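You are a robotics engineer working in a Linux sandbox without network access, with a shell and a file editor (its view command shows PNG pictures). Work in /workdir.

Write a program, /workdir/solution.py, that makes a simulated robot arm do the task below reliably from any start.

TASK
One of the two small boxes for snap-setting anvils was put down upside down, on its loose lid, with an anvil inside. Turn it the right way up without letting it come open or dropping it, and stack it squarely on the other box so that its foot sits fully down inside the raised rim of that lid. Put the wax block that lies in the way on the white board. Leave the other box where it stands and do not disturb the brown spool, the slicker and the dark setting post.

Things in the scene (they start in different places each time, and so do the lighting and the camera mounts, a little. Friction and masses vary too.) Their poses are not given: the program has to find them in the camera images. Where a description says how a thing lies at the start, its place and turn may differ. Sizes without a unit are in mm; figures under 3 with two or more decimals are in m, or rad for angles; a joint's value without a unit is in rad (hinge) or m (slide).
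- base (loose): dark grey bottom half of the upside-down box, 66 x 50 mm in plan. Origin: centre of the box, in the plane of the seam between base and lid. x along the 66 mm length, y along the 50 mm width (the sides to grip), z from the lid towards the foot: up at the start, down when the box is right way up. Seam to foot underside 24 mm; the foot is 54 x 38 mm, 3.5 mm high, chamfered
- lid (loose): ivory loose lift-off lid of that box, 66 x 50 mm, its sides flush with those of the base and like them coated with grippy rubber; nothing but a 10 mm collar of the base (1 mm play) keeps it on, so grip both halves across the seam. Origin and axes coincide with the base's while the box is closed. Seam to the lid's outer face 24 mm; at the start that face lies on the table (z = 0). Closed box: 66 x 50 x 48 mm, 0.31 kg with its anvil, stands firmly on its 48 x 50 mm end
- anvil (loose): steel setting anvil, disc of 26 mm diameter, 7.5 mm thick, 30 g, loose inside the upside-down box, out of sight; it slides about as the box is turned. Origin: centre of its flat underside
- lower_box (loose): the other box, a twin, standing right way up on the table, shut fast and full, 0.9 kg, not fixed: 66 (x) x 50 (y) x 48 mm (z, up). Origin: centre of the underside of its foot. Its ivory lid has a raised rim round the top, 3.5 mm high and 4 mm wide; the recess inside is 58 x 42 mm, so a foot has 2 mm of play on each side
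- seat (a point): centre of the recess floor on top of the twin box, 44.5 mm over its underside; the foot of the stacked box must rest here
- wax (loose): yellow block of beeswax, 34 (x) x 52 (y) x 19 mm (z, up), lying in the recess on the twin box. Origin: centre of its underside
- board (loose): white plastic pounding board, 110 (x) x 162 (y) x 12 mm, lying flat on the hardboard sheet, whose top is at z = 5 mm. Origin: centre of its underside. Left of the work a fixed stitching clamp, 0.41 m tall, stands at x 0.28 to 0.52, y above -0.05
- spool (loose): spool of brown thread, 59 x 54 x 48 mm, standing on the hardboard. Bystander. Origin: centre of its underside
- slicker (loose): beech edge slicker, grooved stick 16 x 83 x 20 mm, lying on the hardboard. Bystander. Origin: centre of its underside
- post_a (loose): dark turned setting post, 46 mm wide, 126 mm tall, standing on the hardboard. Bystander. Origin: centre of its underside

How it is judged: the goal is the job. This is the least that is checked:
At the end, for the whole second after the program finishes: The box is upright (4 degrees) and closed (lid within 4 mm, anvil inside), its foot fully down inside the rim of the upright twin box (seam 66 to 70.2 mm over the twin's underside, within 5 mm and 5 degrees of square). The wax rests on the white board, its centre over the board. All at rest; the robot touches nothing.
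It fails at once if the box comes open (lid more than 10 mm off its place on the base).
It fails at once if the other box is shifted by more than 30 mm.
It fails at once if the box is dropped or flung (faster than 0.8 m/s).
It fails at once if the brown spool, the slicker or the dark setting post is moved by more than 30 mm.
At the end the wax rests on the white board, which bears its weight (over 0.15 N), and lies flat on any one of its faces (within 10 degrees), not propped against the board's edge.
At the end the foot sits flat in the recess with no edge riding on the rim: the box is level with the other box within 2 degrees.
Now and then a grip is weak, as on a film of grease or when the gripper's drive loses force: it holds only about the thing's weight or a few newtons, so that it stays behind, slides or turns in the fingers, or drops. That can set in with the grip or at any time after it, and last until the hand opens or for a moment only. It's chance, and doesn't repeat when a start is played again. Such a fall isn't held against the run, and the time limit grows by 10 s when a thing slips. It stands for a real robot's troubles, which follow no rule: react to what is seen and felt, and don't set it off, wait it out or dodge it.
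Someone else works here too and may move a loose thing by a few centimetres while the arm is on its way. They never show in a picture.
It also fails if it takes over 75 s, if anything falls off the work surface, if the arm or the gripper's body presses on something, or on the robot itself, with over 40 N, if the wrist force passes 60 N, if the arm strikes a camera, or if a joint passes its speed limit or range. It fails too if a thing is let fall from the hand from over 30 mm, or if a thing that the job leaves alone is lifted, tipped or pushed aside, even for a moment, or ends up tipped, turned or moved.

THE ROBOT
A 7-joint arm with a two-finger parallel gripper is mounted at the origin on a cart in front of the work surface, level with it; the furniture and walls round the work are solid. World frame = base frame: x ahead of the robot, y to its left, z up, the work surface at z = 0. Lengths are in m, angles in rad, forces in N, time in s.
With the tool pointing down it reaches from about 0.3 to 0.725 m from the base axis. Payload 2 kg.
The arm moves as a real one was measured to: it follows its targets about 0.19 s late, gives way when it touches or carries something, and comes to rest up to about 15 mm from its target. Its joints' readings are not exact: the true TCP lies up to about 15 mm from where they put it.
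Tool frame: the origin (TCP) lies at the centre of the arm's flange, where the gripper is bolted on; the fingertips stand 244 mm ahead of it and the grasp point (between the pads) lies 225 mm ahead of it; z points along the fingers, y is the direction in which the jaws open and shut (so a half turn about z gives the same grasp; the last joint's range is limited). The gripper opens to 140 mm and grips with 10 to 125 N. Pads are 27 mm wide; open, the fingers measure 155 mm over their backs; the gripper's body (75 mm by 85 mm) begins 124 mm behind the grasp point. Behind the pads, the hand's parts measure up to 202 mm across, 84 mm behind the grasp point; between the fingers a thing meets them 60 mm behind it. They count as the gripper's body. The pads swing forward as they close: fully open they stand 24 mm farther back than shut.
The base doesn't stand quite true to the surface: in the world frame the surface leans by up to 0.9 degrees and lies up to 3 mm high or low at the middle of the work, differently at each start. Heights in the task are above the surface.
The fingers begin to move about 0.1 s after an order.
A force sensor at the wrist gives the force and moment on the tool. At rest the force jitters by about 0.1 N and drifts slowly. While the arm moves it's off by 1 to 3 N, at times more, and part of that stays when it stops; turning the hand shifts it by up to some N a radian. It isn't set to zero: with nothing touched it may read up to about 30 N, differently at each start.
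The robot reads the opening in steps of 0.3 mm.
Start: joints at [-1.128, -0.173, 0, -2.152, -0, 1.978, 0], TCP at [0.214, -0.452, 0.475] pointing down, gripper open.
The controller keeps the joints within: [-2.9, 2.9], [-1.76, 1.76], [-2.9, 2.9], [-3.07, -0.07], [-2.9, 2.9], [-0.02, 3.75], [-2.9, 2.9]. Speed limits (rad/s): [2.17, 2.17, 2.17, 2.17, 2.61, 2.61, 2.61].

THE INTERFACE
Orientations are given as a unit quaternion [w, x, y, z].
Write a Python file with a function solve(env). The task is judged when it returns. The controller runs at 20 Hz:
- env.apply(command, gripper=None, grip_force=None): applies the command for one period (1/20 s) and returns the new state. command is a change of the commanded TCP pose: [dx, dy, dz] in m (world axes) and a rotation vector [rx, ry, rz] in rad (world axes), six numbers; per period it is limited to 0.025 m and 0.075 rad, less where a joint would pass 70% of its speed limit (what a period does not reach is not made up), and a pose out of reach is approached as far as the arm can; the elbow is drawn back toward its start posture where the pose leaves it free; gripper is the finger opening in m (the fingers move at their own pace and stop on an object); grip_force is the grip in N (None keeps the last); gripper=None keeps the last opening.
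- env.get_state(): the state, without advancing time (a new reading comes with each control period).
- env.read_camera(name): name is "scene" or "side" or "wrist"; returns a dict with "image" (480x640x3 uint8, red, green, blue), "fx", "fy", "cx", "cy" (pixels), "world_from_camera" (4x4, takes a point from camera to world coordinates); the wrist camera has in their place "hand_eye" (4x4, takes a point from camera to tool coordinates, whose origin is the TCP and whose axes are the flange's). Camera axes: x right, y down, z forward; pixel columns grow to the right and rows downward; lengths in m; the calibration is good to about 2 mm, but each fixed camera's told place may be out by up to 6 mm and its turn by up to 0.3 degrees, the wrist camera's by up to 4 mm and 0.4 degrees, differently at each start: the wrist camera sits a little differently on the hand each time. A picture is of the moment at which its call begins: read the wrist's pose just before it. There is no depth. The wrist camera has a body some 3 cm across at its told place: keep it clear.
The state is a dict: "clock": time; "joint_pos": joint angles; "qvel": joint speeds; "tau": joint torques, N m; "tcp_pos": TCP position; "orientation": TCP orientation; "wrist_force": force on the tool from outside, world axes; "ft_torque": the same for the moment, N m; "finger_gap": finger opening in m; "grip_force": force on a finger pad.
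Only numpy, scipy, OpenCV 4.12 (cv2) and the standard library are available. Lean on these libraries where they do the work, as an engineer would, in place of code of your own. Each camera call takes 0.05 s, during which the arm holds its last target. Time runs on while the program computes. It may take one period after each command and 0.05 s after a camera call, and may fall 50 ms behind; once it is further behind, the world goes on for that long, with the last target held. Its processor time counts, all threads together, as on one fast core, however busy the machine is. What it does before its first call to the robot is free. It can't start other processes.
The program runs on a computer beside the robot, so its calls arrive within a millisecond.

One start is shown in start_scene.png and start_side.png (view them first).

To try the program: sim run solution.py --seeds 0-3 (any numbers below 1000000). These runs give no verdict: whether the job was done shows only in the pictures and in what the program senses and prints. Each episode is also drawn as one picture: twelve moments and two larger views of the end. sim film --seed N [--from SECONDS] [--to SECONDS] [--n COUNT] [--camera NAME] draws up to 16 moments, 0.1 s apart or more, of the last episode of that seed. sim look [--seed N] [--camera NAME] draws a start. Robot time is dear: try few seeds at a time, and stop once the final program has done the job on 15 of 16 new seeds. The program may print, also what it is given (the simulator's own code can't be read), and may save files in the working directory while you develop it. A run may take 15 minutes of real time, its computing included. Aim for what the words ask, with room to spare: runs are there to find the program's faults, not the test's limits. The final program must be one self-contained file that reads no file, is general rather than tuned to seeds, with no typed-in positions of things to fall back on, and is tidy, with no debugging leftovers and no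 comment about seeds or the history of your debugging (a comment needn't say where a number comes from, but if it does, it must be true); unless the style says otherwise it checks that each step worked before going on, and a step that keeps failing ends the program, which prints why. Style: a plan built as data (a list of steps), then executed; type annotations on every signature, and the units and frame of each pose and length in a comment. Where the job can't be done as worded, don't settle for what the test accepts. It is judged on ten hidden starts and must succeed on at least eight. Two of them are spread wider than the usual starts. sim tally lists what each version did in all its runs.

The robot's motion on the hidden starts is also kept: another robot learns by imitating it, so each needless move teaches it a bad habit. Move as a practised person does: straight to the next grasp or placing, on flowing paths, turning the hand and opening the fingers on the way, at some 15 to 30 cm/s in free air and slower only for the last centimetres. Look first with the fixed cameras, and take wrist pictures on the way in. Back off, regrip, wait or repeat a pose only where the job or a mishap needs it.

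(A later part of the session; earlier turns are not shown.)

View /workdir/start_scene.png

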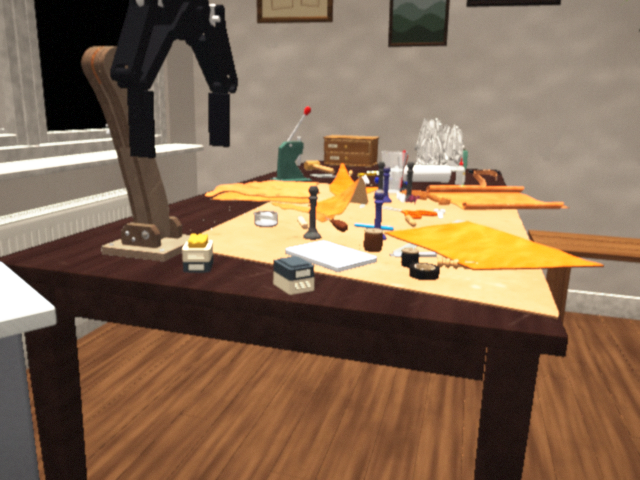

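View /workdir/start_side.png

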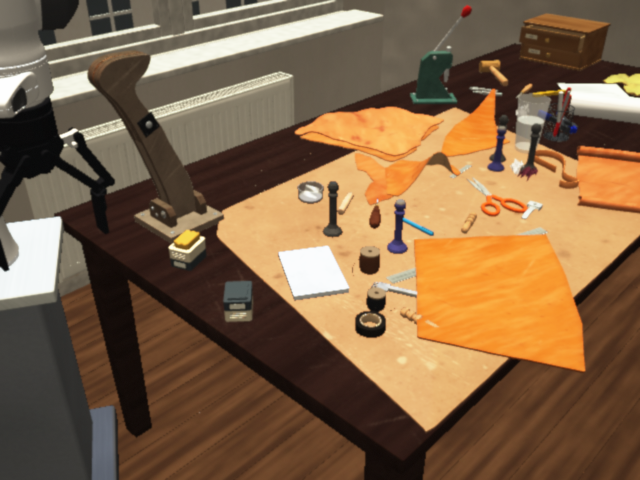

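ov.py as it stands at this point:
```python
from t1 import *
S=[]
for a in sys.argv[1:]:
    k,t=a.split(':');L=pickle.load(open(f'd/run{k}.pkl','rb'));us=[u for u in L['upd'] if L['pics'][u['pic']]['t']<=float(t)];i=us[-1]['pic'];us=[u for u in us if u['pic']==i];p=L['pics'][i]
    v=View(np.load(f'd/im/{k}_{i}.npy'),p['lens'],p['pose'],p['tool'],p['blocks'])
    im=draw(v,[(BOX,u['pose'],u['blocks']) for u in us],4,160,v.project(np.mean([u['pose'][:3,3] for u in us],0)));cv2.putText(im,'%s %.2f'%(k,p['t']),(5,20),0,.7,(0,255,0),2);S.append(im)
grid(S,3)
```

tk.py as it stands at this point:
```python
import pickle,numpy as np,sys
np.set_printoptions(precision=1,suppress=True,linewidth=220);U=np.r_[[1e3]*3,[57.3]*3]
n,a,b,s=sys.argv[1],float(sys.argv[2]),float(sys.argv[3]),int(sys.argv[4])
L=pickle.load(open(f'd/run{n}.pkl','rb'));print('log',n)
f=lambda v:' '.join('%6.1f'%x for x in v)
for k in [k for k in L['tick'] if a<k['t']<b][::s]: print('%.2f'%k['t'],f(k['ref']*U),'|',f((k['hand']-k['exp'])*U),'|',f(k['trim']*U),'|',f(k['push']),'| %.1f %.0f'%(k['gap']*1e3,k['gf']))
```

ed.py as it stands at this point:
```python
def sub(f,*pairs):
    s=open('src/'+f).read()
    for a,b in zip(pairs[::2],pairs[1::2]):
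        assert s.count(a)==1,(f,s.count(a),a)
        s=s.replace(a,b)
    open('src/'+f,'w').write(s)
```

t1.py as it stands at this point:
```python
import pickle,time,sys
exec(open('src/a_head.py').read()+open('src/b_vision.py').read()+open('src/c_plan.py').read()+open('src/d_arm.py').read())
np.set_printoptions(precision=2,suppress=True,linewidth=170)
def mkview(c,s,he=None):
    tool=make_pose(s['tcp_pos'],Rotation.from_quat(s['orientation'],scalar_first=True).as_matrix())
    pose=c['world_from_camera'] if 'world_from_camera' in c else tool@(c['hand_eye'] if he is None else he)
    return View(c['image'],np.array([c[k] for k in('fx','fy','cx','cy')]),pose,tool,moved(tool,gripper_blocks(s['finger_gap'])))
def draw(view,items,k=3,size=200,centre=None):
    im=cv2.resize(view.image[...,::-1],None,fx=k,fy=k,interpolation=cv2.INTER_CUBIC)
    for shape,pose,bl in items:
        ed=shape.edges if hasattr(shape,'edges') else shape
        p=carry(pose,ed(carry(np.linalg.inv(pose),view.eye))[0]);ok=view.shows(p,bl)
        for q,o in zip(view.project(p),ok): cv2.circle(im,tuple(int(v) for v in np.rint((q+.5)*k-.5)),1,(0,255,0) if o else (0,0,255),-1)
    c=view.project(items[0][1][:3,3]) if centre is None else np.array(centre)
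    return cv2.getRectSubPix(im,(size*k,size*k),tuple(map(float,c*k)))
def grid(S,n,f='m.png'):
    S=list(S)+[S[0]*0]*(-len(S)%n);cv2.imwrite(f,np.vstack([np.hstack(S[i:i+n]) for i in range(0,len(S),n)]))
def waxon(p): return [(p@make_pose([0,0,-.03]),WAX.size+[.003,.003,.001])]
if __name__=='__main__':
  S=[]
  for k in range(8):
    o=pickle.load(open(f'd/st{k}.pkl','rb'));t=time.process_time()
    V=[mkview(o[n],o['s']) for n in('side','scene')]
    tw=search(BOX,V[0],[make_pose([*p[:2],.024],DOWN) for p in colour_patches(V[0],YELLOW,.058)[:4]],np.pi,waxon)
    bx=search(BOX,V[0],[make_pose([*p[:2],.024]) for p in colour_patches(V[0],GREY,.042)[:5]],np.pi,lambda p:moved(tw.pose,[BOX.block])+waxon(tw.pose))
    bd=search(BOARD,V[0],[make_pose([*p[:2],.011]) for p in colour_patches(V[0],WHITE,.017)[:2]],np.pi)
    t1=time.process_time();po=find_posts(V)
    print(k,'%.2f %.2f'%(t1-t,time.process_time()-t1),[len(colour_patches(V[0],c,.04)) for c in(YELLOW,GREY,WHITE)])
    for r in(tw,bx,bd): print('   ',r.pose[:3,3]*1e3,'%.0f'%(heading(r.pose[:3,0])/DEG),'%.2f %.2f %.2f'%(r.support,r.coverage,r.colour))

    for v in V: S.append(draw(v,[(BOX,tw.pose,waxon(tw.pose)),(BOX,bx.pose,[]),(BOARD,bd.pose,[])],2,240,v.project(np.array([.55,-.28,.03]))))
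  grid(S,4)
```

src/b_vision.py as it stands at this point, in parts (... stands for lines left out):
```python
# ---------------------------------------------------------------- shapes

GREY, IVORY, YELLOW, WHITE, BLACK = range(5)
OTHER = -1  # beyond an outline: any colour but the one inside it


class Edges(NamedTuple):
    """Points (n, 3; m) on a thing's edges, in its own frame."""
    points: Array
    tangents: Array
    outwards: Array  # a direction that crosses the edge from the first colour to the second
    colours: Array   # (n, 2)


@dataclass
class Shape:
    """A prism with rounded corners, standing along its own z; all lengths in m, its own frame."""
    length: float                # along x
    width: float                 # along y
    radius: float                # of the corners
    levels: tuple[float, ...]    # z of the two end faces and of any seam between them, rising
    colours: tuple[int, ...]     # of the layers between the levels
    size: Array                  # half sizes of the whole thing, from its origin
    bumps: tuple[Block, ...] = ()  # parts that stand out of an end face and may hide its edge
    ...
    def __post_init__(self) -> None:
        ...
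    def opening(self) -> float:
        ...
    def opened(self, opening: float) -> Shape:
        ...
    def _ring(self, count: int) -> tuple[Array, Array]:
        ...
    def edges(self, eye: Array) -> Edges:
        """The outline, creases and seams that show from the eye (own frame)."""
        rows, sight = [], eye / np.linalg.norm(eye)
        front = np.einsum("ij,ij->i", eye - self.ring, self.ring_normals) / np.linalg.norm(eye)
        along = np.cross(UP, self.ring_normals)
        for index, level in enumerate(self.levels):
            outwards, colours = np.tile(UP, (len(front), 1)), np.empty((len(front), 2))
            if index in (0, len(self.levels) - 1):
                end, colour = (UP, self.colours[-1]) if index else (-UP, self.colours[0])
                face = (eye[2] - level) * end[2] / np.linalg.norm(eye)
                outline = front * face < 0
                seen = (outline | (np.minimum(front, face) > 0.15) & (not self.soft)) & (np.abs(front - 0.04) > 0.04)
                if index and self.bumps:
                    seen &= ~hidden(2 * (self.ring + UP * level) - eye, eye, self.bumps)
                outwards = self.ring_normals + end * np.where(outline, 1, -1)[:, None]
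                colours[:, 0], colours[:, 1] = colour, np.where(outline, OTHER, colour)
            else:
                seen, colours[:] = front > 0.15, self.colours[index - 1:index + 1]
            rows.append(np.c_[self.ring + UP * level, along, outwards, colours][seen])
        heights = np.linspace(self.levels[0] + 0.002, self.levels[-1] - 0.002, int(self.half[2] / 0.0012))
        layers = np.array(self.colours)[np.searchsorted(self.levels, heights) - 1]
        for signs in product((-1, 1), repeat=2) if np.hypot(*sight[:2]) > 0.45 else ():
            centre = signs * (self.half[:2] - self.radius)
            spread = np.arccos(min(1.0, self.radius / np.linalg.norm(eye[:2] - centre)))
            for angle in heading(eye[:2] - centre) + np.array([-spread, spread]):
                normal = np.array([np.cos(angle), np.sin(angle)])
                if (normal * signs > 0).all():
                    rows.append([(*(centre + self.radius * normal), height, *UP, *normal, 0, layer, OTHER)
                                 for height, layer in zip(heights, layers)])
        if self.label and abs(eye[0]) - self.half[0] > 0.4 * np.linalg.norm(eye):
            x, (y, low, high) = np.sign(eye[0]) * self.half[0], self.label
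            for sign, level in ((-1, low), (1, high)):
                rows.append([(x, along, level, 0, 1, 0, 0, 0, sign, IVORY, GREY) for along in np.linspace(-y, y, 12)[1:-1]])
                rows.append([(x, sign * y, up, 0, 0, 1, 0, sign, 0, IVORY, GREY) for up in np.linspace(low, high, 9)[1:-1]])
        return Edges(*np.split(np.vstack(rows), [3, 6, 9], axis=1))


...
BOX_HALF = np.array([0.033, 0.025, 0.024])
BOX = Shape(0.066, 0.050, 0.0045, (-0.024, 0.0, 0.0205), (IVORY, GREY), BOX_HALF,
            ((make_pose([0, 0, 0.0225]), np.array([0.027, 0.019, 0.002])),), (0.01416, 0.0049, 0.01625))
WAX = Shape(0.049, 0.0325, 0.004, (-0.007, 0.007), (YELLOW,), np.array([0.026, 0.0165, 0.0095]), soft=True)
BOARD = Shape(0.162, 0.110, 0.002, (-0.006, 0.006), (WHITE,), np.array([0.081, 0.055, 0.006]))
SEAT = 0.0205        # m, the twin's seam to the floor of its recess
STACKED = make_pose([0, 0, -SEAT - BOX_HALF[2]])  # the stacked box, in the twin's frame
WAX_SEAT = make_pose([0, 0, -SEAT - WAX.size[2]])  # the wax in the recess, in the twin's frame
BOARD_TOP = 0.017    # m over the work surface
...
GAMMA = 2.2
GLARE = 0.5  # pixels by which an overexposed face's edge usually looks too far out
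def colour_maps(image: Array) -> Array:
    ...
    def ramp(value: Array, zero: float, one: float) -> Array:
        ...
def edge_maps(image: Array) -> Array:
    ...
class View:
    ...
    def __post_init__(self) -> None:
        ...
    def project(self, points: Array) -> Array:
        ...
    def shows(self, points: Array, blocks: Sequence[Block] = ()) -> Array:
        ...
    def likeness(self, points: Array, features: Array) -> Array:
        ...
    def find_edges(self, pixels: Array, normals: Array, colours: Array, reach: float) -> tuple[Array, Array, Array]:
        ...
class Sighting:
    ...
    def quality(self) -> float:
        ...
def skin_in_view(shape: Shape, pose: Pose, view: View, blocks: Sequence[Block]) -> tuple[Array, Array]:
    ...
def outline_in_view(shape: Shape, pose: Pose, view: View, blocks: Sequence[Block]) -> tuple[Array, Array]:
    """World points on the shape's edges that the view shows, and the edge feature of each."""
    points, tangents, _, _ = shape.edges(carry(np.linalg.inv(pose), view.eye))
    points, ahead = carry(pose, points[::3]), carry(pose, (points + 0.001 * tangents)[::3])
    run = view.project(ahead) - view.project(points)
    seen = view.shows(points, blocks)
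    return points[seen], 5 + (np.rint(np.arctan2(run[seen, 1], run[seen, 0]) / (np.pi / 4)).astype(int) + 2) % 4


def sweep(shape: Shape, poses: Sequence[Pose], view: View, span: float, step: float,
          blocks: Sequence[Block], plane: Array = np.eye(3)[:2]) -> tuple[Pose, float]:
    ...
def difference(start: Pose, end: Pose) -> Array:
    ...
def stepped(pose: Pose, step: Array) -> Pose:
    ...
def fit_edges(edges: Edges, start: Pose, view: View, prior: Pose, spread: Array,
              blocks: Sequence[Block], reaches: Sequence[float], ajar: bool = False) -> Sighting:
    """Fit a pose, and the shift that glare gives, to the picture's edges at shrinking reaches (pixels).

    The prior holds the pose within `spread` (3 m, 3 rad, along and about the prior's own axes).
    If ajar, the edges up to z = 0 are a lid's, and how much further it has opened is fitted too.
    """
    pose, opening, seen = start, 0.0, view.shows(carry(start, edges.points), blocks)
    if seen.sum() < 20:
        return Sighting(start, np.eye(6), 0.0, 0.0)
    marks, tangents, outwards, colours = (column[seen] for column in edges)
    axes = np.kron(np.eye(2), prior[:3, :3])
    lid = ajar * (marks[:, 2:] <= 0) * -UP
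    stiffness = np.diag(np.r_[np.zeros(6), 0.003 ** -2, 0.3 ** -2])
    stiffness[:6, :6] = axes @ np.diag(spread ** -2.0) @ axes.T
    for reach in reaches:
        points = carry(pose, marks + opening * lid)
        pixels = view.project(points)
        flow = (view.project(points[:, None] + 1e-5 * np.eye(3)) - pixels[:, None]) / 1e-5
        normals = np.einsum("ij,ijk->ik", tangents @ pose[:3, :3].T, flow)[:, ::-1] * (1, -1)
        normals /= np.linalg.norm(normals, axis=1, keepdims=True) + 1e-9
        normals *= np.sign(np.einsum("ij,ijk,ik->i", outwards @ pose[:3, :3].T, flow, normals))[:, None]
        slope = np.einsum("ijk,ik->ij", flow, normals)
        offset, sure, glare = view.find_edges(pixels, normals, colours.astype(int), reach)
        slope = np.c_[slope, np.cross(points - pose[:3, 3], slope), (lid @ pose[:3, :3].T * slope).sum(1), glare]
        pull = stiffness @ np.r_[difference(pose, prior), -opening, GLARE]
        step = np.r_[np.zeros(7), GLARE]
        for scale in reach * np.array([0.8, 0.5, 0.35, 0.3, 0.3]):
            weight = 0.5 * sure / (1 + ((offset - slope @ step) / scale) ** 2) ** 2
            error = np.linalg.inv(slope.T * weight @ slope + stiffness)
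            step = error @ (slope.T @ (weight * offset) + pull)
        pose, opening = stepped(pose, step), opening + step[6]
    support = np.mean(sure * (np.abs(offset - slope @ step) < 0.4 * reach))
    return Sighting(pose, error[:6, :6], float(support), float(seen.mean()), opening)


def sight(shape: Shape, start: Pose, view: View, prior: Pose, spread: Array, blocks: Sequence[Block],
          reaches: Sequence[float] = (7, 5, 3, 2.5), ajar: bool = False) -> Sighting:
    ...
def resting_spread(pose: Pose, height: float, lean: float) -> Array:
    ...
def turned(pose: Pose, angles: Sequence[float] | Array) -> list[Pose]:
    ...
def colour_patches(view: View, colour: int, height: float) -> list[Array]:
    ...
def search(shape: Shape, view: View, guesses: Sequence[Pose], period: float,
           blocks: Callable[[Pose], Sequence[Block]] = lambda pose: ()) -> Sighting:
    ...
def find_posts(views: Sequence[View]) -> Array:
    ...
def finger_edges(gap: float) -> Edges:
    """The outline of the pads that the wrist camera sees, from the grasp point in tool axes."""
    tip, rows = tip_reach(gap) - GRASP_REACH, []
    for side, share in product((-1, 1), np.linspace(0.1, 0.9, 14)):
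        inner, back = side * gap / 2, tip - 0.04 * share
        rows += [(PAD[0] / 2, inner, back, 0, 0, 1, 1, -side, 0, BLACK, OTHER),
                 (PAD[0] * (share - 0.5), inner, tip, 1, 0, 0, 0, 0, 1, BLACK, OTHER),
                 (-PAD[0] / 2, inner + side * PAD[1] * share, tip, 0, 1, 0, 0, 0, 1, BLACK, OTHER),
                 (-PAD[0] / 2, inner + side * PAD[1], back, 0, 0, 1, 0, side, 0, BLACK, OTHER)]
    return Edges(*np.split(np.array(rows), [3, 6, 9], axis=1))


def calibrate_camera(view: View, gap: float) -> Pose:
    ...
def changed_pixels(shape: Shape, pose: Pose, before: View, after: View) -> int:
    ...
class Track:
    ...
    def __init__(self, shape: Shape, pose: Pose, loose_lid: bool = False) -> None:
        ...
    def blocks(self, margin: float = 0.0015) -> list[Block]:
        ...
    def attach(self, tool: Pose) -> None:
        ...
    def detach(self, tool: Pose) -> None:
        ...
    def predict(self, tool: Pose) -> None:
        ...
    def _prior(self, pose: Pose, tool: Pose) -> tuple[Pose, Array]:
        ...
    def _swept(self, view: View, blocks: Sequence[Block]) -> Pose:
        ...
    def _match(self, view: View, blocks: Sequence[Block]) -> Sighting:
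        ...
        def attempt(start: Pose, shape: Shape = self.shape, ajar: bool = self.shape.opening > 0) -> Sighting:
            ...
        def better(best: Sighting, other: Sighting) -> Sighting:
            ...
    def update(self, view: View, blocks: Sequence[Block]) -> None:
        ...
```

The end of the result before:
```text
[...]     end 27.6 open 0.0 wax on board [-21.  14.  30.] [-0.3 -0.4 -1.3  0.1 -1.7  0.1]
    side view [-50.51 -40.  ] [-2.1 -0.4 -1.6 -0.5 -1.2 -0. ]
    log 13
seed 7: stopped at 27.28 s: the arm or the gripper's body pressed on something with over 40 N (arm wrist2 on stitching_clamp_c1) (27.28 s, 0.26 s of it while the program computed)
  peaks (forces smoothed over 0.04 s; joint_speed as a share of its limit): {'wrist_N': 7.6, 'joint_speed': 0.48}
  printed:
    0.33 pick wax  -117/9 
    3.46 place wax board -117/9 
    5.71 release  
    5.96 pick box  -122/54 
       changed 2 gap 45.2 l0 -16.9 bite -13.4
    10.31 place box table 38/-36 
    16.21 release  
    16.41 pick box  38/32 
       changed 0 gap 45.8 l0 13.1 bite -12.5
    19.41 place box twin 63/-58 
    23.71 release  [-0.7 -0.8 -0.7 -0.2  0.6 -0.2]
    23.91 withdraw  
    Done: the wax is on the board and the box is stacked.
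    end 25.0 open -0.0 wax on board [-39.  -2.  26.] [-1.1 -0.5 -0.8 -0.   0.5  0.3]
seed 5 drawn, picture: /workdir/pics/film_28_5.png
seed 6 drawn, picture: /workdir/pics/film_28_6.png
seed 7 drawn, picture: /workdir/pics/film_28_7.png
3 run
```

```bash
cd /workdir && rm SIDE; python3 ov.py 13:26.3 13:27.6 13:99 12:23.95 12:25.3 12:99; python3 tk.py 13 23.5 27 2;  python3 an.py 13 u 20.5 28 | cut -c1-150
```

View /workdir/m.png

```text
log 13
23.52  496.4 -383.2  134.1   25.3  -26.4   -0.8 |   -2.4    2.0    0.8   -0.0    0.3    0.3 |   -2.1   -0.2    1.8    0.1    0.1   -0.2 |    0.4   -0.8   -0.5 | 45.5 100
23.62  497.2 -391.6  130.8   27.8  -31.0   -1.0 |   -2.2    2.6    2.0   -0.0    0.3    0.2 |   -2.1   -0.2    1.8    0.1    0.1   -0.2 |    1.0   -1.0    0.0 | 45.5 100
23.77  497.6 -398.2  127.8   29.6  -34.5   -1.0 |   -3.3   -0.5   -0.2   -0.1    0.7   -0.4 |   -2.1   -0.3    1.8    0.1    0.1   -0.2 |   -0.5   -0.7    0.1 | 45.5 100
23.87  498.2 -406.0  124.6   31.6  -38.4   -1.1 |   -4.2    1.9   -1.4   -0.3    0.9    0.2 |   -2.1   -0.3    1.8    0.1    0.1   -0.2 |    0.2    0.8    0.7 | 45.5 100
23.97  499.4 -418.3  119.9   34.7  -44.1   -1.2 |   -3.7    6.8    0.5   -0.3    1.0    1.0 |   -2.1   -0.3    1.7    0.1    0.0   -0.2 |    0.5    0.9   -0.3 | 45.5 100
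24.12  499.4 -429.4  114.8   37.0  -48.9   -1.1 |   -2.2    4.1    3.3   -0.2    1.0    0.7 |   -2.1   -0.3    1.7    0.1    0.0   -0.2 |    1.0   -0.0    0.3 | 45.5 100
24.22  499.7 -436.9  109.5   38.6  -51.9   -1.0 |   -2.6    0.6    2.2   -0.3    1.0    0.4 |   -2.1   -0.3    1.7    0.1    0.0   -0.2 |   -0.4   -1.3    0.1 | 45.5 100
24.32  500.1 -443.9   99.8   40.0  -54.7   -1.0 |   -3.0    1.6    0.9   -0.6    1.0    0.6 |   -2.1   -0.3    1.7    0.1    0.0   -0.2 |    0.2   -1.0   -0.3 | 45.5 100
24.47  499.7 -446.3   90.7   40.4  -56.1   -0.7 |   -1.2    0.9   -1.8   -0.3    0.5    0.4 |   -2.1   -0.4    1.6    0.1    0.0   -0.2 |   -0.2   -1.6   -1.1 | 45.5 100
24.57  499.7 -447.3   87.0   40.6  -56.7   -0.6 |   -0.4   -1.0   -3.4   -0.3    0.3    0.2 |   -2.1   -0.4    1.6    0.1    0.0   -0.2 |    0.2   -2.4   -1.1 | 45.5 100
24.67  499.6 -447.6   84.5   40.6  -56.9   -0.6 |   -0.3   -1.0   -3.4   -0.3    0.0    0.1 |   -2.1   -0.4    1.8    0.1   -0.0   -0.2 |   -0.4    0.5   -1.2 | 45.5 100
24.82  499.5 -446.9   82.1   40.4  -56.9   -0.3 |    0.1   -1.3   -1.4   -0.1    0.2   -0.3 |   -2.0   -0.4    2.1    0.1   -0.0   -0.2 |   -0.2   -0.2   -0.7 | 45.5 100
24.92  499.4 -446.7   81.6   40.3  -56.9   -0.2 |   -0.1   -0.4    0.1    0.2    0.4   -0.4 |   -1.9   -0.4    2.1    0.1   -0.0   -0.1 |    0.8    0.9   -0.1 | 45.5 100
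25.02  499.4 -446.6   79.1   40.2  -56.9   -0.2 |    0.1    1.0    0.9    0.3    0.4   -0.3 |   -1.9   -0.5    1.8    0.2   -0.0   -0.1 |    0.5    0.4    0.8 | 45.5 100
25.17  499.4 -446.6   78.9   40.1  -56.9   -0.0 |   -0.3    2.0    1.1    0.2    0.2   -0.0 |   -2.1   -0.8    1.5    0.2   -0.1   -0.1 |    1.4    1.2    1.0 | 45.5 100
25.27  499.3 -446.6   78.9   40.0  -56.9   -0.0 |   -1.2    1.5    0.1    0.1    0.0    0.1 |   -2.1   -1.1    1.3    0.2   -0.1   -0.2 |    0.3    0.5    0.6 | 45.5 100
25.37  499.3 -446.6   78.9   40.0  -56.9    0.0 |   -1.7    0.7   -0.4    0.0    0.0    0.1 |   -2.0   -1.2    1.3    0.2   -0.1   -0.2 |   -0.1    0.4    0.7 | 45.5 100
25.52  499.3 -446.7   78.1   39.9  -56.9    0.1 |   -0.6    0.3    0.4   -0.0    0.1    0.1 |   -1.8   -1.2    1.3    0.2   -0.1   -0.2 |    0.2    0.3   -0.1 | 45.5 100
25.62  499.3 -446.7   76.1   39.9  -56.9    0.1 |    0.2    0.7    1.1    0.1    0.1    0.1 |   -1.8   -1.2    1.2    0.2   -0.1   -0.2 |   -0.0   -0.2    0.1 | 45.5 100
25.72  499.3 -446.7   73.6   39.9  -56.9    0.1 |    0.3    0.7    1.3    0.3    0.1   -0.1 |   -1.9   -1.3    0.9    0.2   -0.1   -0.3 |    0.0   -0.2   -0.4 | 45.5 100
25.87  499.3 -446.8   71.1   39.8  -56.9    0.2 |   -0.4    0.3    0.5    0.2    0.1   -0.1 |   -2.0   -1.3    0.7    0.3   -0.1   -0.3 |    0.3   -0.4    0.1 | 45.5 100
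25.97  499.3 -446.8   69.1   39.8  -56.9    0.2 |   -0.5    0.3    1.6    0.1   -0.1   -0.0 |   -2.0   -1.4    0.6    0.3   -0.1   -0.3 |   -0.5   -0.8    2.4 | 45.5 100
26.07  499.3 -446.8   66.6   39.8  -56.9    0.2 |   -0.6    0.4    3.5    0.2   -0.3   -0.1 |   -1.9   -1.3    0.4    0.2   -0.1   -0.3 |   -1.1   -0.5    1.8 | 45.5 100
26.22  499.3 -446.8   63.9   39.7  -56.9    0.2 |   -0.6    0.4    6.2    0.4   -0.4   -0.2 |   -1.8   -1.3   -0.2    0.2   -0.1   -0.3 |   -2.0   -0.5    3.9 | 45.5 100
26.37  499.3 -446.8   67.8   39.8  -56.9    0.2 |   -0.6    0.3    6.2    0.4   -0.6   -0.3 |   -1.9   -1.2    1.1    0.2   -0.1   -0.2 |   -2.1   -0.1    4.3 | 45.5 100
26.47  499.3 -446.8   67.8   39.8  -56.9    0.2 |   -0.3    0.2    5.6    0.5   -0.6   -0.4 |   -1.9   -1.2    1.1    0.2   -0.1   -0.2 |   -0.9    0.1    2.6 | 55.6 0
26.57  499.2 -446.8   67.9   39.8  -56.9    0.2 |    1.5    0.6    4.4    0.7   -0.5   -0.6 |   -1.9   -1.2    0.8    0.2   -0.1   -0.3 |    0.6   -0.0    0.8 | 70.5 0
26.72  496.5 -449.1   74.3   39.8  -56.9    0.2 |    0.6    1.3    0.8    0.6   -0.1   -0.3 |   -2.0   -1.2    0.5    0.2   -0.0   -0.3 |    1.8    0.4   -0.8 | 70.5 0
26.82  492.1 -452.8   84.8   39.8  -56.9    0.2 |   -0.1    1.1   -1.6    0.1    0.1    0.1 |   -2.0   -1.3    0.5    0.2    0.0   -0.3 |    2.1    1.0   -1.3 | 70.5 0
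26.92  487.1 -457.0   96.7   39.8  -56.9    0.2 |    1.4    0.0   -3.9   -0.2   -0.0    0.1 |   -2.1   -1.3    0.6    0.2   -0.0   -0.3 |    1.7   -0.0   -2.1 | 70.5 0
20.52   box m0 [ 14.1   0.2 257.2   0.8 -57.4  -0.5] sd [0.4 0.4 1.1] [-0.  -0.   0.3 -0.1  0.  -0. ] 0.94 0.76 0.84 0.00
21.17   box m0 [ 14.    0.2 257.2   0.8 -57.4  -0.6] sd [0.3 0.3 1. ] [-0.  0.  0. -0.  0. -0.] 0.95 0.76 0.84 0.00
21.52   box m0 [ 14.    0.2 257.3   0.8 -57.4  -0.6] sd [0.3 0.3 0.9] [-0.  -0.  -0.1 -0.  -0.  -0. ] 0.95 0.76 0.83 0.00
21.52  twin m6 [ 531.8 -426.7   31.1   40.8    0.4  180. ] sd [3.7 3.6 3.7] [0. 0. 0. 0. 0. 0.] 0.00 0.00 1.00 0.00
21.87   box m0 [ 14.    0.2 257.2   0.9 -57.4  -0.6] sd [0.3 0.3 0.8] [ 0.  -0.   0.2 -0.   0.1 -0. ] 0.96 0.76 0.92 0.00
21.87  twin m7 [ 531.8 -426.7   31.1   40.8    0.4  180. ] sd [3.8 3.7 3.8] [0. 0. 0. 0. 0. 0.] 0.00 0.00 0.00 0.00
22.22   box m0 [ 14.    0.2 257.2   0.9 -57.5  -0.6] sd [0.3 0.3 0.8] [-0.  -0.   0.2 -0.   0.1 -0. ] 0.99 0.76 1.00 0.00
22.22  twin m8 [ 531.8 -426.7   31.1   40.8    0.4  180. ] sd [3.9 3.9 4. ] [0. 0. 0. 0. 0. 0.] 0.00 0.00 0.00 0.00
22.57   box m0 [ 13.9   0.3 256.9   0.9 -57.6  -0.6] sd [0.3 0.3 0.8] [-0.1 -0.   0.9 -0.1  0.2 -0. ] 0.99 0.76 1.00 0.00
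22.57  twin m9 [ 531.8 -426.7   31.1   40.8    0.4  180. ] sd [4.2 4.2 4.3] [0. 0. 0. 0. 0. 0.] 0.00 0.00 0.52 0.00
22.92   box m0 [ 13.7   0.3 256.8   1.  -57.8  -0.7] sd [0.4 0.3 0.7] [-0.5 -0.1  0.9 -0.1  0.5  0. ] 0.92 0.76 1.00 0.00
22.92  twin m0 [ 533.7 -429.    32.1   40.5    0.2  179.5] sd [3.7 3.2 2.7] [-0.1  0.1  0.6 -0.1 -0.2 -0.2] 0.98 0.58 0.98 0.00
23.27   box m0 [ 13.6   0.2 256.7   0.9 -57.9  -0.6] sd [0.5 0.3 0.7] [-0.4 -0.1  0.5 -0.1  0.3  0. ] 0.97 0.76 1.00 0.00
23.27  twin m0 [ 530.8 -429.5   31.9   40.3    0.4  179.4] sd [0.7 0.4 1.6] [-0.1  0.   0.1 -0.2  0.  -0.1] 0.83 0.87 0.97 0.00
23.62   box m0 [ 13.5   0.3 256.6   1.  -57.9  -0.7] sd [0.6 0.4 0.6] [-0.3 -0.2  0.3 -0.1  0.1 -0. ] 0.94 0.76 1.00 0.00
23.62  twin m0 [ 529.6 -429.    29.4   40.1    0.4  179.4] sd [0.7 0.3 1.2] [ 0.2  0.  -0.5  0.   0.1 -0.2] 0.91 0.96 0.96 0.00
23.97   box m0 [ 13.6   0.1 256.3   0.9 -57.8  -0.6] sd [0.6 0.4 0.5] [-0.5 -0.1  0.5  0.1 -0.1  0.2] 0.92 0.76 1.00 0.00
23.97  twin m0 [ 526.8 -428.6   27.1   39.9    0.7  179.6] sd [0.7 0.4 1. ] [-0.   0.  -0.3 -0.1  0.3 -0.1] 0.87 0.98 0.99 0.00
24.32   box m0 [ 13.7   0.2 256.3   0.9 -57.6  -0.6] sd [0.6 0.5 0.4] [ 0.3  0.2 -0.   0.2 -0.3 -0. ] 0.86 0.76 1.00 0.00
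24.32  twin m0 [ 525.5 -425.9   23.6   39.7    0.8  179.8] sd [0.9 0.5 0.8] [ 0.3  0.2 -0.4  0.1  0.2 -0.1] 0.95 0.97 1.00 0.00
24.67   box m0 [ 13.8   0.1 256.4   0.8 -57.5  -0.5] sd [0.6 0.6 0.3] [ 0.7  0.7 -0.2  0.2 -0.2  0.1] 0.81 0.76 1.00 0.00
24.67  twin m0 [ 525.4 -424.7   22.8   39.7    0.7 -179.9] sd [0.8 0.6 0.6] [ 0.1  0.2  0.   0.3 -0.1  0. ] 0.98 0.78 1.00 0.00
25.02   box m0 [ 13.9   0.  256.6   0.7 -57.5  -0.4] sd [0.6 0.6 0.3] [ 0.8  0.7 -0.2  0.2 -0.2  0.2] 0.83 0.76 1.00 0.00
25.02  twin m0 [ 525.5 -424.5   22.6   39.6    0.6 -179.9] sd [0.6 0.5 0.5] [ 0.2  0.1 -0.1  0.2 -0.1 -0.2] 0.98 0.74 1.00 0.00
25.37   box m0 [ 14.    0.  256.8   0.6 -57.4  -0.4] sd [0.6 0.6 0.3] [ 0.7  0.6 -0.2  0.1 -0.1  0.1] 0.85 0.76 1.00 0.00
25.37  twin m0 [ 525.6 -424.4   22.5   39.6    0.5 -179.8] sd [0.6 0.5 0.5] [ 0.3  0.1 -0.1  0.2 -0.1 -0.2] 0.98 0.69 1.00 0.00
25.72   box m0 [ 14.   -0.  256.9   0.6 -57.4  -0.3] sd [0.6 0.5 0.3] [ 0.4  0.4 -0.1  0.1 -0.1  0.1] 0.83 0.76 1.00 0.00
25.72  twin m0 [ 525.7 -424.4   22.5   39.6    0.5 -179.8] sd [0.5 0.5 0.4] [ 0.2 -0.  -0.   0.2 -0.1 -0.2] 0.98 0.69 1.00 0.00
26.07   box m0 [ 14.1  -0.  257.    0.6 -57.3  -0.3] sd [0.6 0.6 0.3] [ 0.5  0.4 -0.1  0.1 -0.1  0. ] 0.79 0.76 1.00 0.00 | [ 0.9  0.7 -0.4  0.1 -0.1 
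26.07  twin m0 [ 525.9 -424.2   22.3   39.6    0.4 -179.7] sd [0.5 0.5 0.4] [ 1.   0.5 -0.4  0.2 -0.4 -0.6] 0.98 0.60 1.00 0.00
26.27   box m0 [ 14.1  -0.  257.1   0.6 -57.3  -0.4] sd [0.6 0.6 0.3] [ 0.6  0.5 -0.1  0.  -0.1 -0. ] 0.83 0.76 1.00 0.00
26.27  twin m0 [ 526.1 -424.1   22.1   39.6    0.3 -179.7] sd [0.5 0.4 0.4] [ 0.9  0.2 -0.4  0.2 -0.3 -0.9] 0.97 0.62 1.00 0.00
26.62   box m0 [ 525.9 -423.5   67.5   40.2    2.2 -179.6] sd [0.9 0.9 0.4] [ 0.  0. -0. -0.  0.  0.] 0.79 1.00 1.00 0.00 | [ 0.   0.  -0.  -0.   0.  
26.62  twin m0 [ 526.1 -424.1   22.1   39.5    0.3 -179.7] sd [0.5 0.4 0.4] [ 0.4 -0.  -0.1  0.  -0.1 -0.6] 0.94 0.59 1.00 0.00
26.97   box m0 [ 526.3 -423.8   67.4   39.6    2.2 -179.7] sd [0.7 0.6 0.3] [ 0.3 -0.  -0.1 -0.1 -0.1 -0.5] 0.89 1.00 1.00 0.00
26.97  twin m0 [ 526.3 -424.1   21.8   39.5    0.2 -179.7] sd [0.5 0.5 0.4] [ 0.9  0.3 -0.4  0.1 -0.3 -0.6] 0.98 0.67 1.00 0.00
27.32   box m0 [ 525.6 -424.6   66.8   39.4    1.9 -179.7] sd [0.7 0.6 0.4] [-1.  -0.9  0.9  0.8 -1.  -0.1] 0.79 1.00 0.92 0.00 | [-0.8 -0.6  0.8  1. 
27.32  twin m0 [ 525.8 -424.6   21.    39.5    0.2 -179.7] sd [0.6 0.6 0.6] [-0.2 -0.5  0.  -0.1  0.  -0.5] 0.97 0.58 1.00 0.00
27.77   box m0 [ 525.4 -424.9   66.5   39.4    1.8 -179.7] sd [0.6 0.5 0.4] [-0.1 -0.2 -0.1  0.2 -0.2 -0.1] 0.87 1.00 0.99 0.00
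27.77  twin m0 [ 525.7 -424.9   20.8   39.5    0.2 -179.7] sd [0.6 0.6 0.6] [-0.1 -0.2 -0.2 -0.2  0.1 -0.1] 0.94 0.58 1.00 0.00
```

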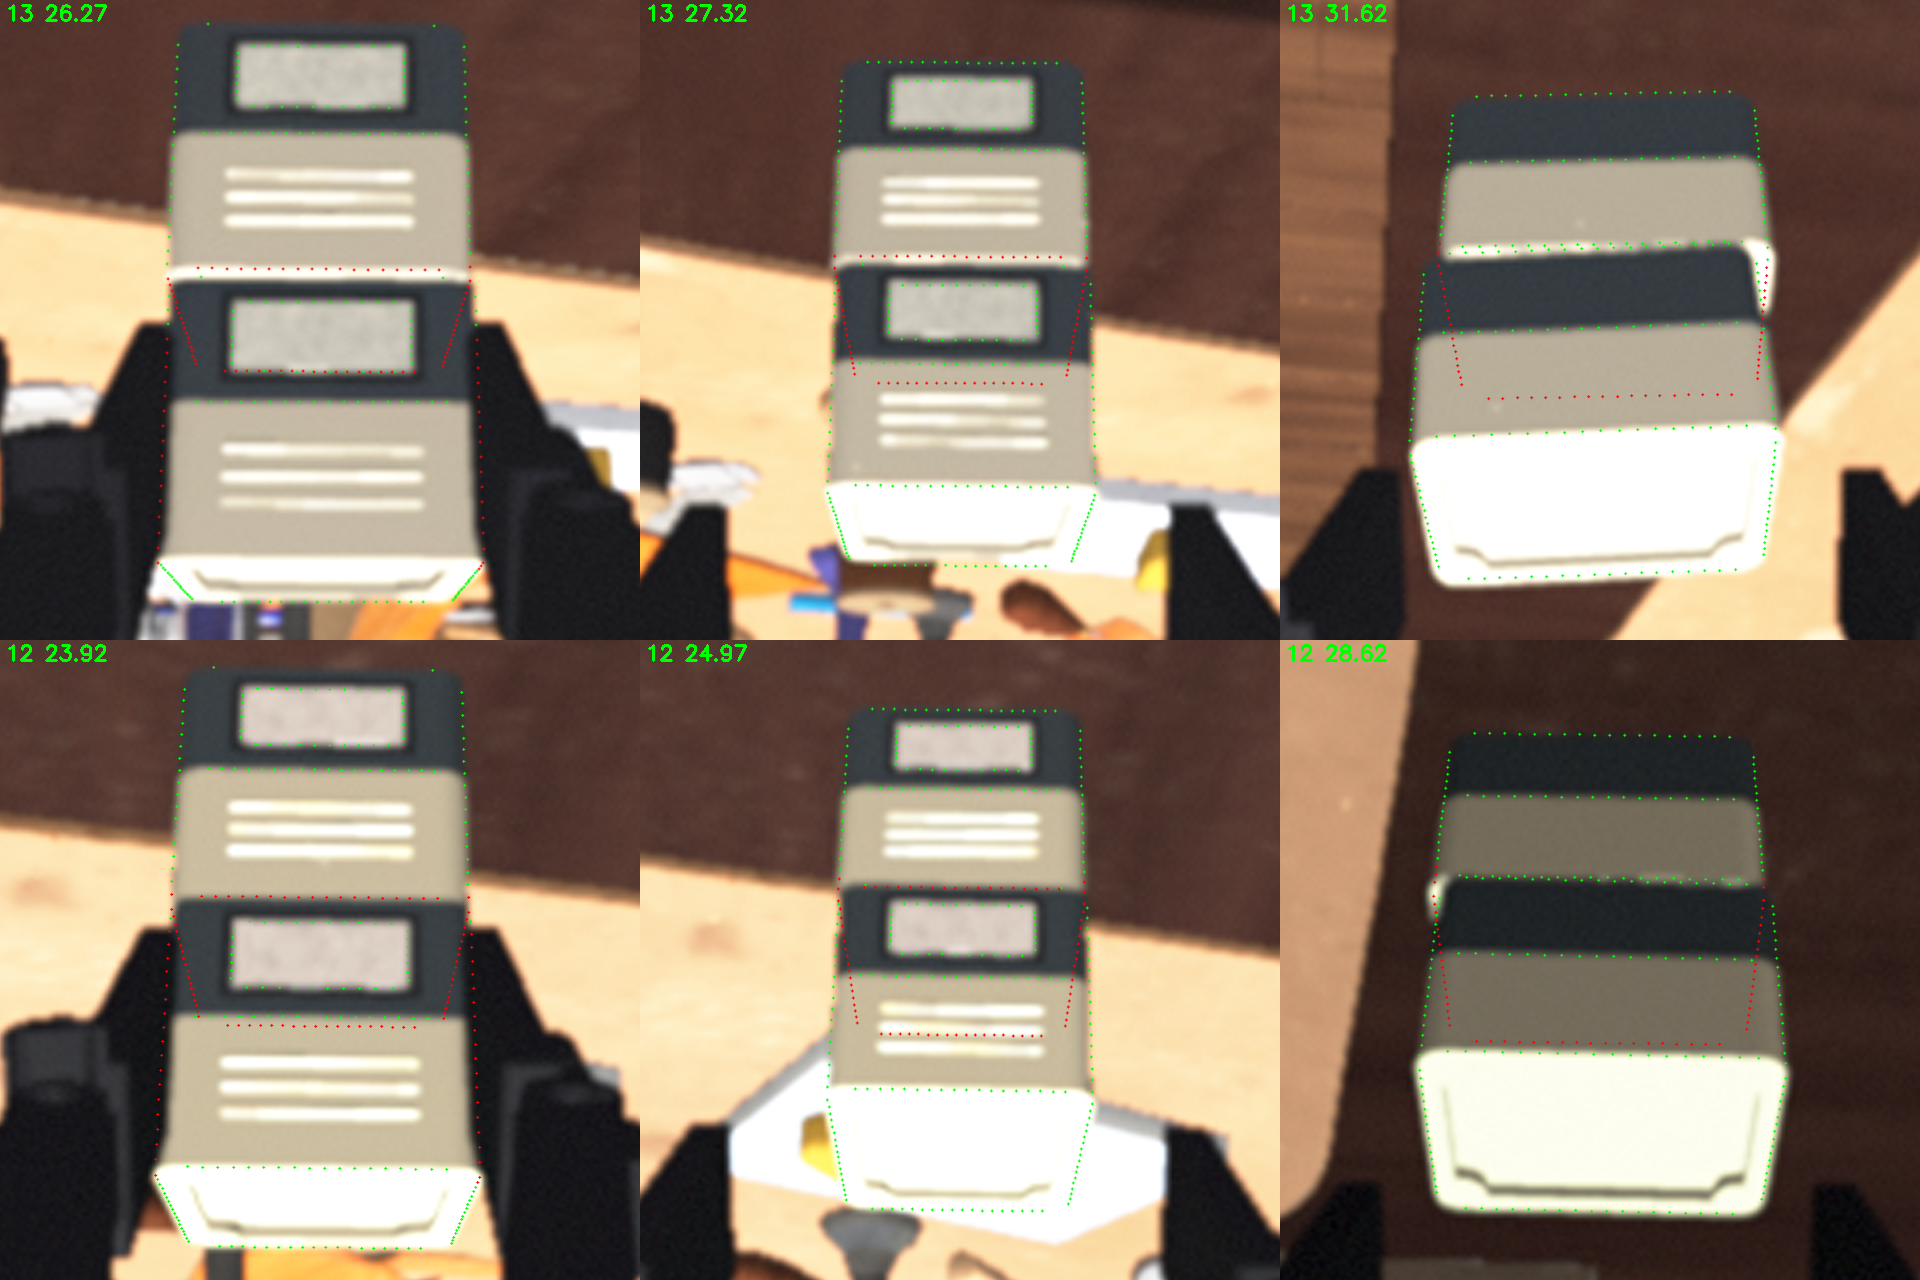

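```bash
cd /workdir && python3 - <<'EOF'
from ed import sub
sub('b_vision.py',
'''    colours: Array   # (n, 2)
''','''    colours: Array   # (n, 2)
    trust: Array     # (n, 1), weight in a fit

    @classmethod
    def from_rows(cls, rows: Sequence[Any]) -> Edges:
        return cls(*np.split(np.vstack(rows), [3, 6, 9, 11], axis=1))
''',
'along, outwards, colours][seen])','along, outwards, colours, np.ones(len(front))][seen])',
'*normal, 0, layer, OTHER)','*normal, 0, layer, OTHER, 1)',
'''                rows.append([(x, along, level, 0, 1, 0, 0, 0, sign, IVORY, GREY) for along in np.linspace(-y, y, 12)[1:-1]])
                rows.append([(x, sign * y, up, 0, 0, 1, 0, sign, 0, IVORY, GREY) for up in np.linspace(low, high, 9)[1:-1]])
        return Edges(*np.split(np.vstack(rows), [3, 6, 9], axis=1))''',
'''                rows += [(x, along, level, 0, 1, 0, 0, 0, sign, IVORY, GREY, LW2) for along in np.linspace(-y, y, 12)[1:-1]]
                rows += [(x, sign * y, up, 0, 0, 1, 0, sign, 0, IVORY, GREY, LW) for up in np.linspace(low, high, 12)[2:-2]]
        return Edges.from_rows(rows)''',
'OTHER = -1 ','LW, LW2 = 10, 3\nOTHER = -1 ',
'points, tangents, _, _ = shape','points, tangents, *_ = shape',
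'marks, tangents, outwards, colours = (','marks, tangents, outwards, colours, trust = (',
'''        for scale in reach * np.array([0.8, 0.5, 0.35, 0.3, 0.3]):
            weight = 0.5 * sure /''','''        trusted = 0.5 * sure * np.where(glare == 0, trust[:, 0], 1)
        for scale in reach * np.array([0.8, 0.5, 0.35, 0.3, 0.3]):
            weight = trusted /''',
'1, -side, 0, BLACK, OTHER)','1, -side, 0, BLACK, OTHER, 1)',
'1, 0, 0, 0, 0, 1, BLACK, OTHER)','1, 0, 0, 0, 0, 1, BLACK, OTHER, 1)',
'0, 1, 0, 0, 0, 1, BLACK, OTHER)','0, 1, 0, 0, 0, 1, BLACK, OTHER, 1)',
'0, side, 0, BLACK, OTHER)]','0, side, 0, BLACK, OTHER, 1)]',
'return Edges(*np.split(np.array(rows), [3, 6, 9], axis=1))','return Edges.from_rows(rows)')
EOF
sed -i 's/m,t,o,c=(x/m,t,o,c,_=(x/' res.py
python3 st.py "[dict(LW=1,LW2=1),dict(LW=10,LW2=1),dict(LW=10,LW2=4),dict(LW=30,LW2=4),dict(LW=100,LW2=10)]" "3,4,5,7,9,10,11,12,13"
```

```text
{'LW': 1, 'LW2': 1}
  3    1.9  -0.4  -0.3 p  0.4 ez -0.1  |    1.6   0.7   0.6 p -0.4 ez  0.4
  4   -0.6  -0.4  -2.1 p  0.4 ez -1.9  |    0.1  -0.2  -1.8 p  0.7 ez -1.4
  5    4.2  -1.4  -0.3 p  0.8 ez  0.2  |    2.3  -1.0  -1.3 p  1.0 ez -0.7
  7    1.5   0.1  -0.5 p  0.5 ez -0.2  |    1.3   0.1  -0.2 p -0.0 ez -0.2
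  9    0.8  -1.8  -0.2 p  0.4 ez  0.1  |    0.8  -1.6   0.2 p -0.3 ez  0.0  |   -0.9  -2.4  -1.2 p -0.3 ez -1.4
 10   -2.0  -0.4  -1.2 p -1.3 ez -2.0  |   -1.5  -0.2  -0.1 p  0.1 ez -0.1  |   -1.7  -0.8  -0.2 p -0.1 ez -0.3
 11   -0.4   0.2  -1.5 p  0.2 ez -1.4  |   -0.0   0.4  -1.8 p  0.6 ez -1.4  |    1.8   2.0  -1.9 p -0.2 ez -2.0
 12   -0.9  -0.3  -0.7 p  0.3 ez -0.6  |   -1.5  -0.0  -0.8 p  0.4 ez -0.6  |   -1.1   0.1  -1.0 p -0.2 ez -1.1
 13   -0.8  -0.7  -1.8 p  0.3 ez -1.6  |   -0.4  -0.3  -1.3 p -1.7 ez -2.3  |   -2.1  -0.4  -1.6 p -1.2 ez -2.3
{'LW': 10, 'LW2': 1}
  3    1.9  -0.4  -0.4 p  0.4 ez -0.1  |    0.6   0.6   0.3 p -0.5 ez -0.0
  4    0.2  -0.4  -1.7 p  0.6 ez -1.4  |    0.7  -0.3  -1.3 p  0.8 ez -0.9
  5    4.1  -1.4  -0.6 p  1.0 ez  0.0  |    2.5  -1.0  -1.3 p  1.2 ez -0.6
  7    2.0   0.2  -0.5 p  0.7 ez -0.1  |    1.3   0.2  -0.4 p  0.0 ez -0.4
  9    0.1  -1.8  -0.6 p  0.5 ez -0.4  |    0.3  -1.5  -0.2 p -0.2 ez -0.4  |   -0.9  -2.4  -1.2 p -0.3 ez -1.4
 10   -1.7  -0.4  -1.4 p -1.0 ez -2.0  |   -2.0  -0.2  -0.7 p  0.3 ez -0.5  |   -1.7  -0.8  -0.2 p -0.1 ez -0.3
 11    0.8   0.1  -1.1 p  0.3 ez -0.9  |    0.6   0.4  -1.4 p  0.7 ez -1.0  |    1.6   2.2  -2.1 p -0.2 ez -2.3
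 12   -0.5  -0.4  -1.0 p  0.5 ez -0.7  |   -2.0  -0.0  -1.3 p  0.5 ez -1.0  |   -1.1   0.0  -0.9 p -0.2 ez -1.1
 13   -2.0  -0.7  -2.2 p  0.4 ez -2.0  |   -1.3  -0.3  -1.9 p -1.6 ez -2.8  |   -2.1  -0.3  -1.5 p -1.1 ez -2.2
{'LW': 10, 'LW2': 4}
  3    1.9  -0.5  -0.4 p  0.5 ez -0.1  |    0.6   0.6   0.2 p -0.4 ez -0.0
  4   -0.5  -0.4  -1.8 p  0.7 ez -1.4  |    0.3  -0.2  -1.5 p  0.9 ez -1.0
  5    4.2  -1.5  -0.6 p  1.2 ez  0.1  |    2.4  -1.0  -1.5 p  1.3 ez -0.7
  7    1.9   0.1  -0.5 p  0.8 ez -0.1  |    1.1   0.1  -0.5 p  0.0 ez -0.5
  9    0.3  -1.8  -0.7 p  0.7 ez -0.3  |    0.3  -1.4  -0.3 p  0.0 ez -0.3  |   -0.9  -2.4  -1.2 p -0.3 ez -1.4
 10   -2.2  -0.4  -1.9 p -0.5 ez -2.2  |   -2.1  -0.2  -0.9 p  0.4 ez -0.7  |   -1.7  -0.8  -0.2 p -0.1 ez -0.3
 11   -0.3   0.1  -1.2 p  0.6 ez -0.9  |    0.1   0.4  -1.6 p  0.8 ez -1.2  |    1.8   1.9  -1.8 p -0.1 ez -1.9
 12   -0.9  -0.4  -1.1 p  0.6 ez -0.7  |   -2.1   0.0  -1.5 p  0.6 ez -1.1  |   -1.1   0.1  -1.0 p -0.2 ez -1.1
 13   -1.9  -0.7  -2.3 p  0.5 ez -2.0  |   -1.4  -0.3  -1.9 p -1.5 ez -2.8  |   -2.1  -0.4  -1.6 p -1.2 ez -2.3
{'LW': 30, 'LW2': 4}
  3    1.9  -0.5  -0.4 p  0.5 ez -0.1  |    0.1   0.6  -0.0 p -0.4 ez -0.3
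  4    0.3  -0.5  -1.5 p  0.8 ez -1.1  |    0.9  -0.2  -1.1 p  0.9 ez -0.6
  5    3.7  -1.5  -0.9 p  1.2 ez -0.2  |    2.2  -1.0  -1.6 p  1.4 ez -0.8
  7    1.9   0.1  -0.6 p  0.8 ez -0.1  |    1.2   0.1  -0.5 p  0.1 ez -0.5
  9   -0.6  -1.8  -1.1 p  0.7 ez -0.7  |    0.1  -1.5  -0.5 p  0.1 ez -0.5  |   -0.9  -2.4  -1.2 p -0.3 ez -1.4
 10   -2.0  -0.4  -1.9 p -0.6 ez -2.3  |   -2.1  -0.3  -1.0 p  0.4 ez -0.8  |   -1.7  -0.8  -0.2 p -0.1 ez -0.3
 11    1.1   0.1  -0.4 p  0.5 ez -0.1  |    0.5   0.4  -1.5 p  0.9 ez -1.0  |    1.6   2.2  -2.1 p -0.1 ez -2.2
 12   -0.7  -0.4  -1.2 p  0.8 ez -0.7  |   -2.2  -0.0  -1.6 p  0.6 ez -1.3  |   -1.1   0.1  -1.0 p -0.2 ez -1.1
 13   -2.4  -0.7  -2.5 p  0.5 ez -2.3  |   -1.9  -0.3  -2.3 p -1.6 ez -3.2  |   -2.1  -0.4  -1.6 p -1.1 ez -2.2
{'LW': 100, 'LW2': 10}
  3    2.0  -0.6  -0.4 p  0.4 ez -0.1  |   -0.3   0.6  -0.3 p -0.4 ez -0.5
  4    0.9  -0.5  -1.0 p  0.7 ez -0.6  |    1.2  -0.2  -0.9 p  1.0 ez -0.3
  5    3.4  -1.5  -1.1 p  1.3 ez -0.4  |    2.0  -1.0  -1.8 p  1.6 ez -0.9
  7    1.9   0.0  -0.6 p  0.9 ez -0.1  |    1.4   0.1  -0.5 p  0.1 ez -0.4
  9   -1.0  -1.8  -1.4 p  0.8 ez -0.9  |    0.3  -1.4  -0.5 p  0.2 ez -0.4  |   -0.9  -2.5  -1.2 p -0.3 ez -1.4
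 10   -2.0  -0.4  -1.9 p -0.6 ez -2.2  |   -2.0  -0.3  -0.9 p  0.3 ez -0.7  |   -1.7  -0.8  -0.2 p -0.1 ez -0.3
 11    0.9   0.1  -0.5 p  0.7 ez -0.1  |    0.5   0.4  -1.5 p  1.0 ez -0.9  |    1.7   2.2  -2.1 p -0.2 ez -2.1
 12   -0.5  -0.4  -1.2 p  1.0 ez -0.7  |   -2.2   0.0  -1.8 p  0.7 ez -1.4  |   -1.1   0.1  -1.0 p -0.2 ez -1.1
 13   -2.6  -0.7  -2.7 p  0.4 ez -2.4  |   -2.2  -0.3  -2.5 p -1.6 ez -3.5  |   -2.1  -0.4  -1.6 p -1.2 ez -2.3
```

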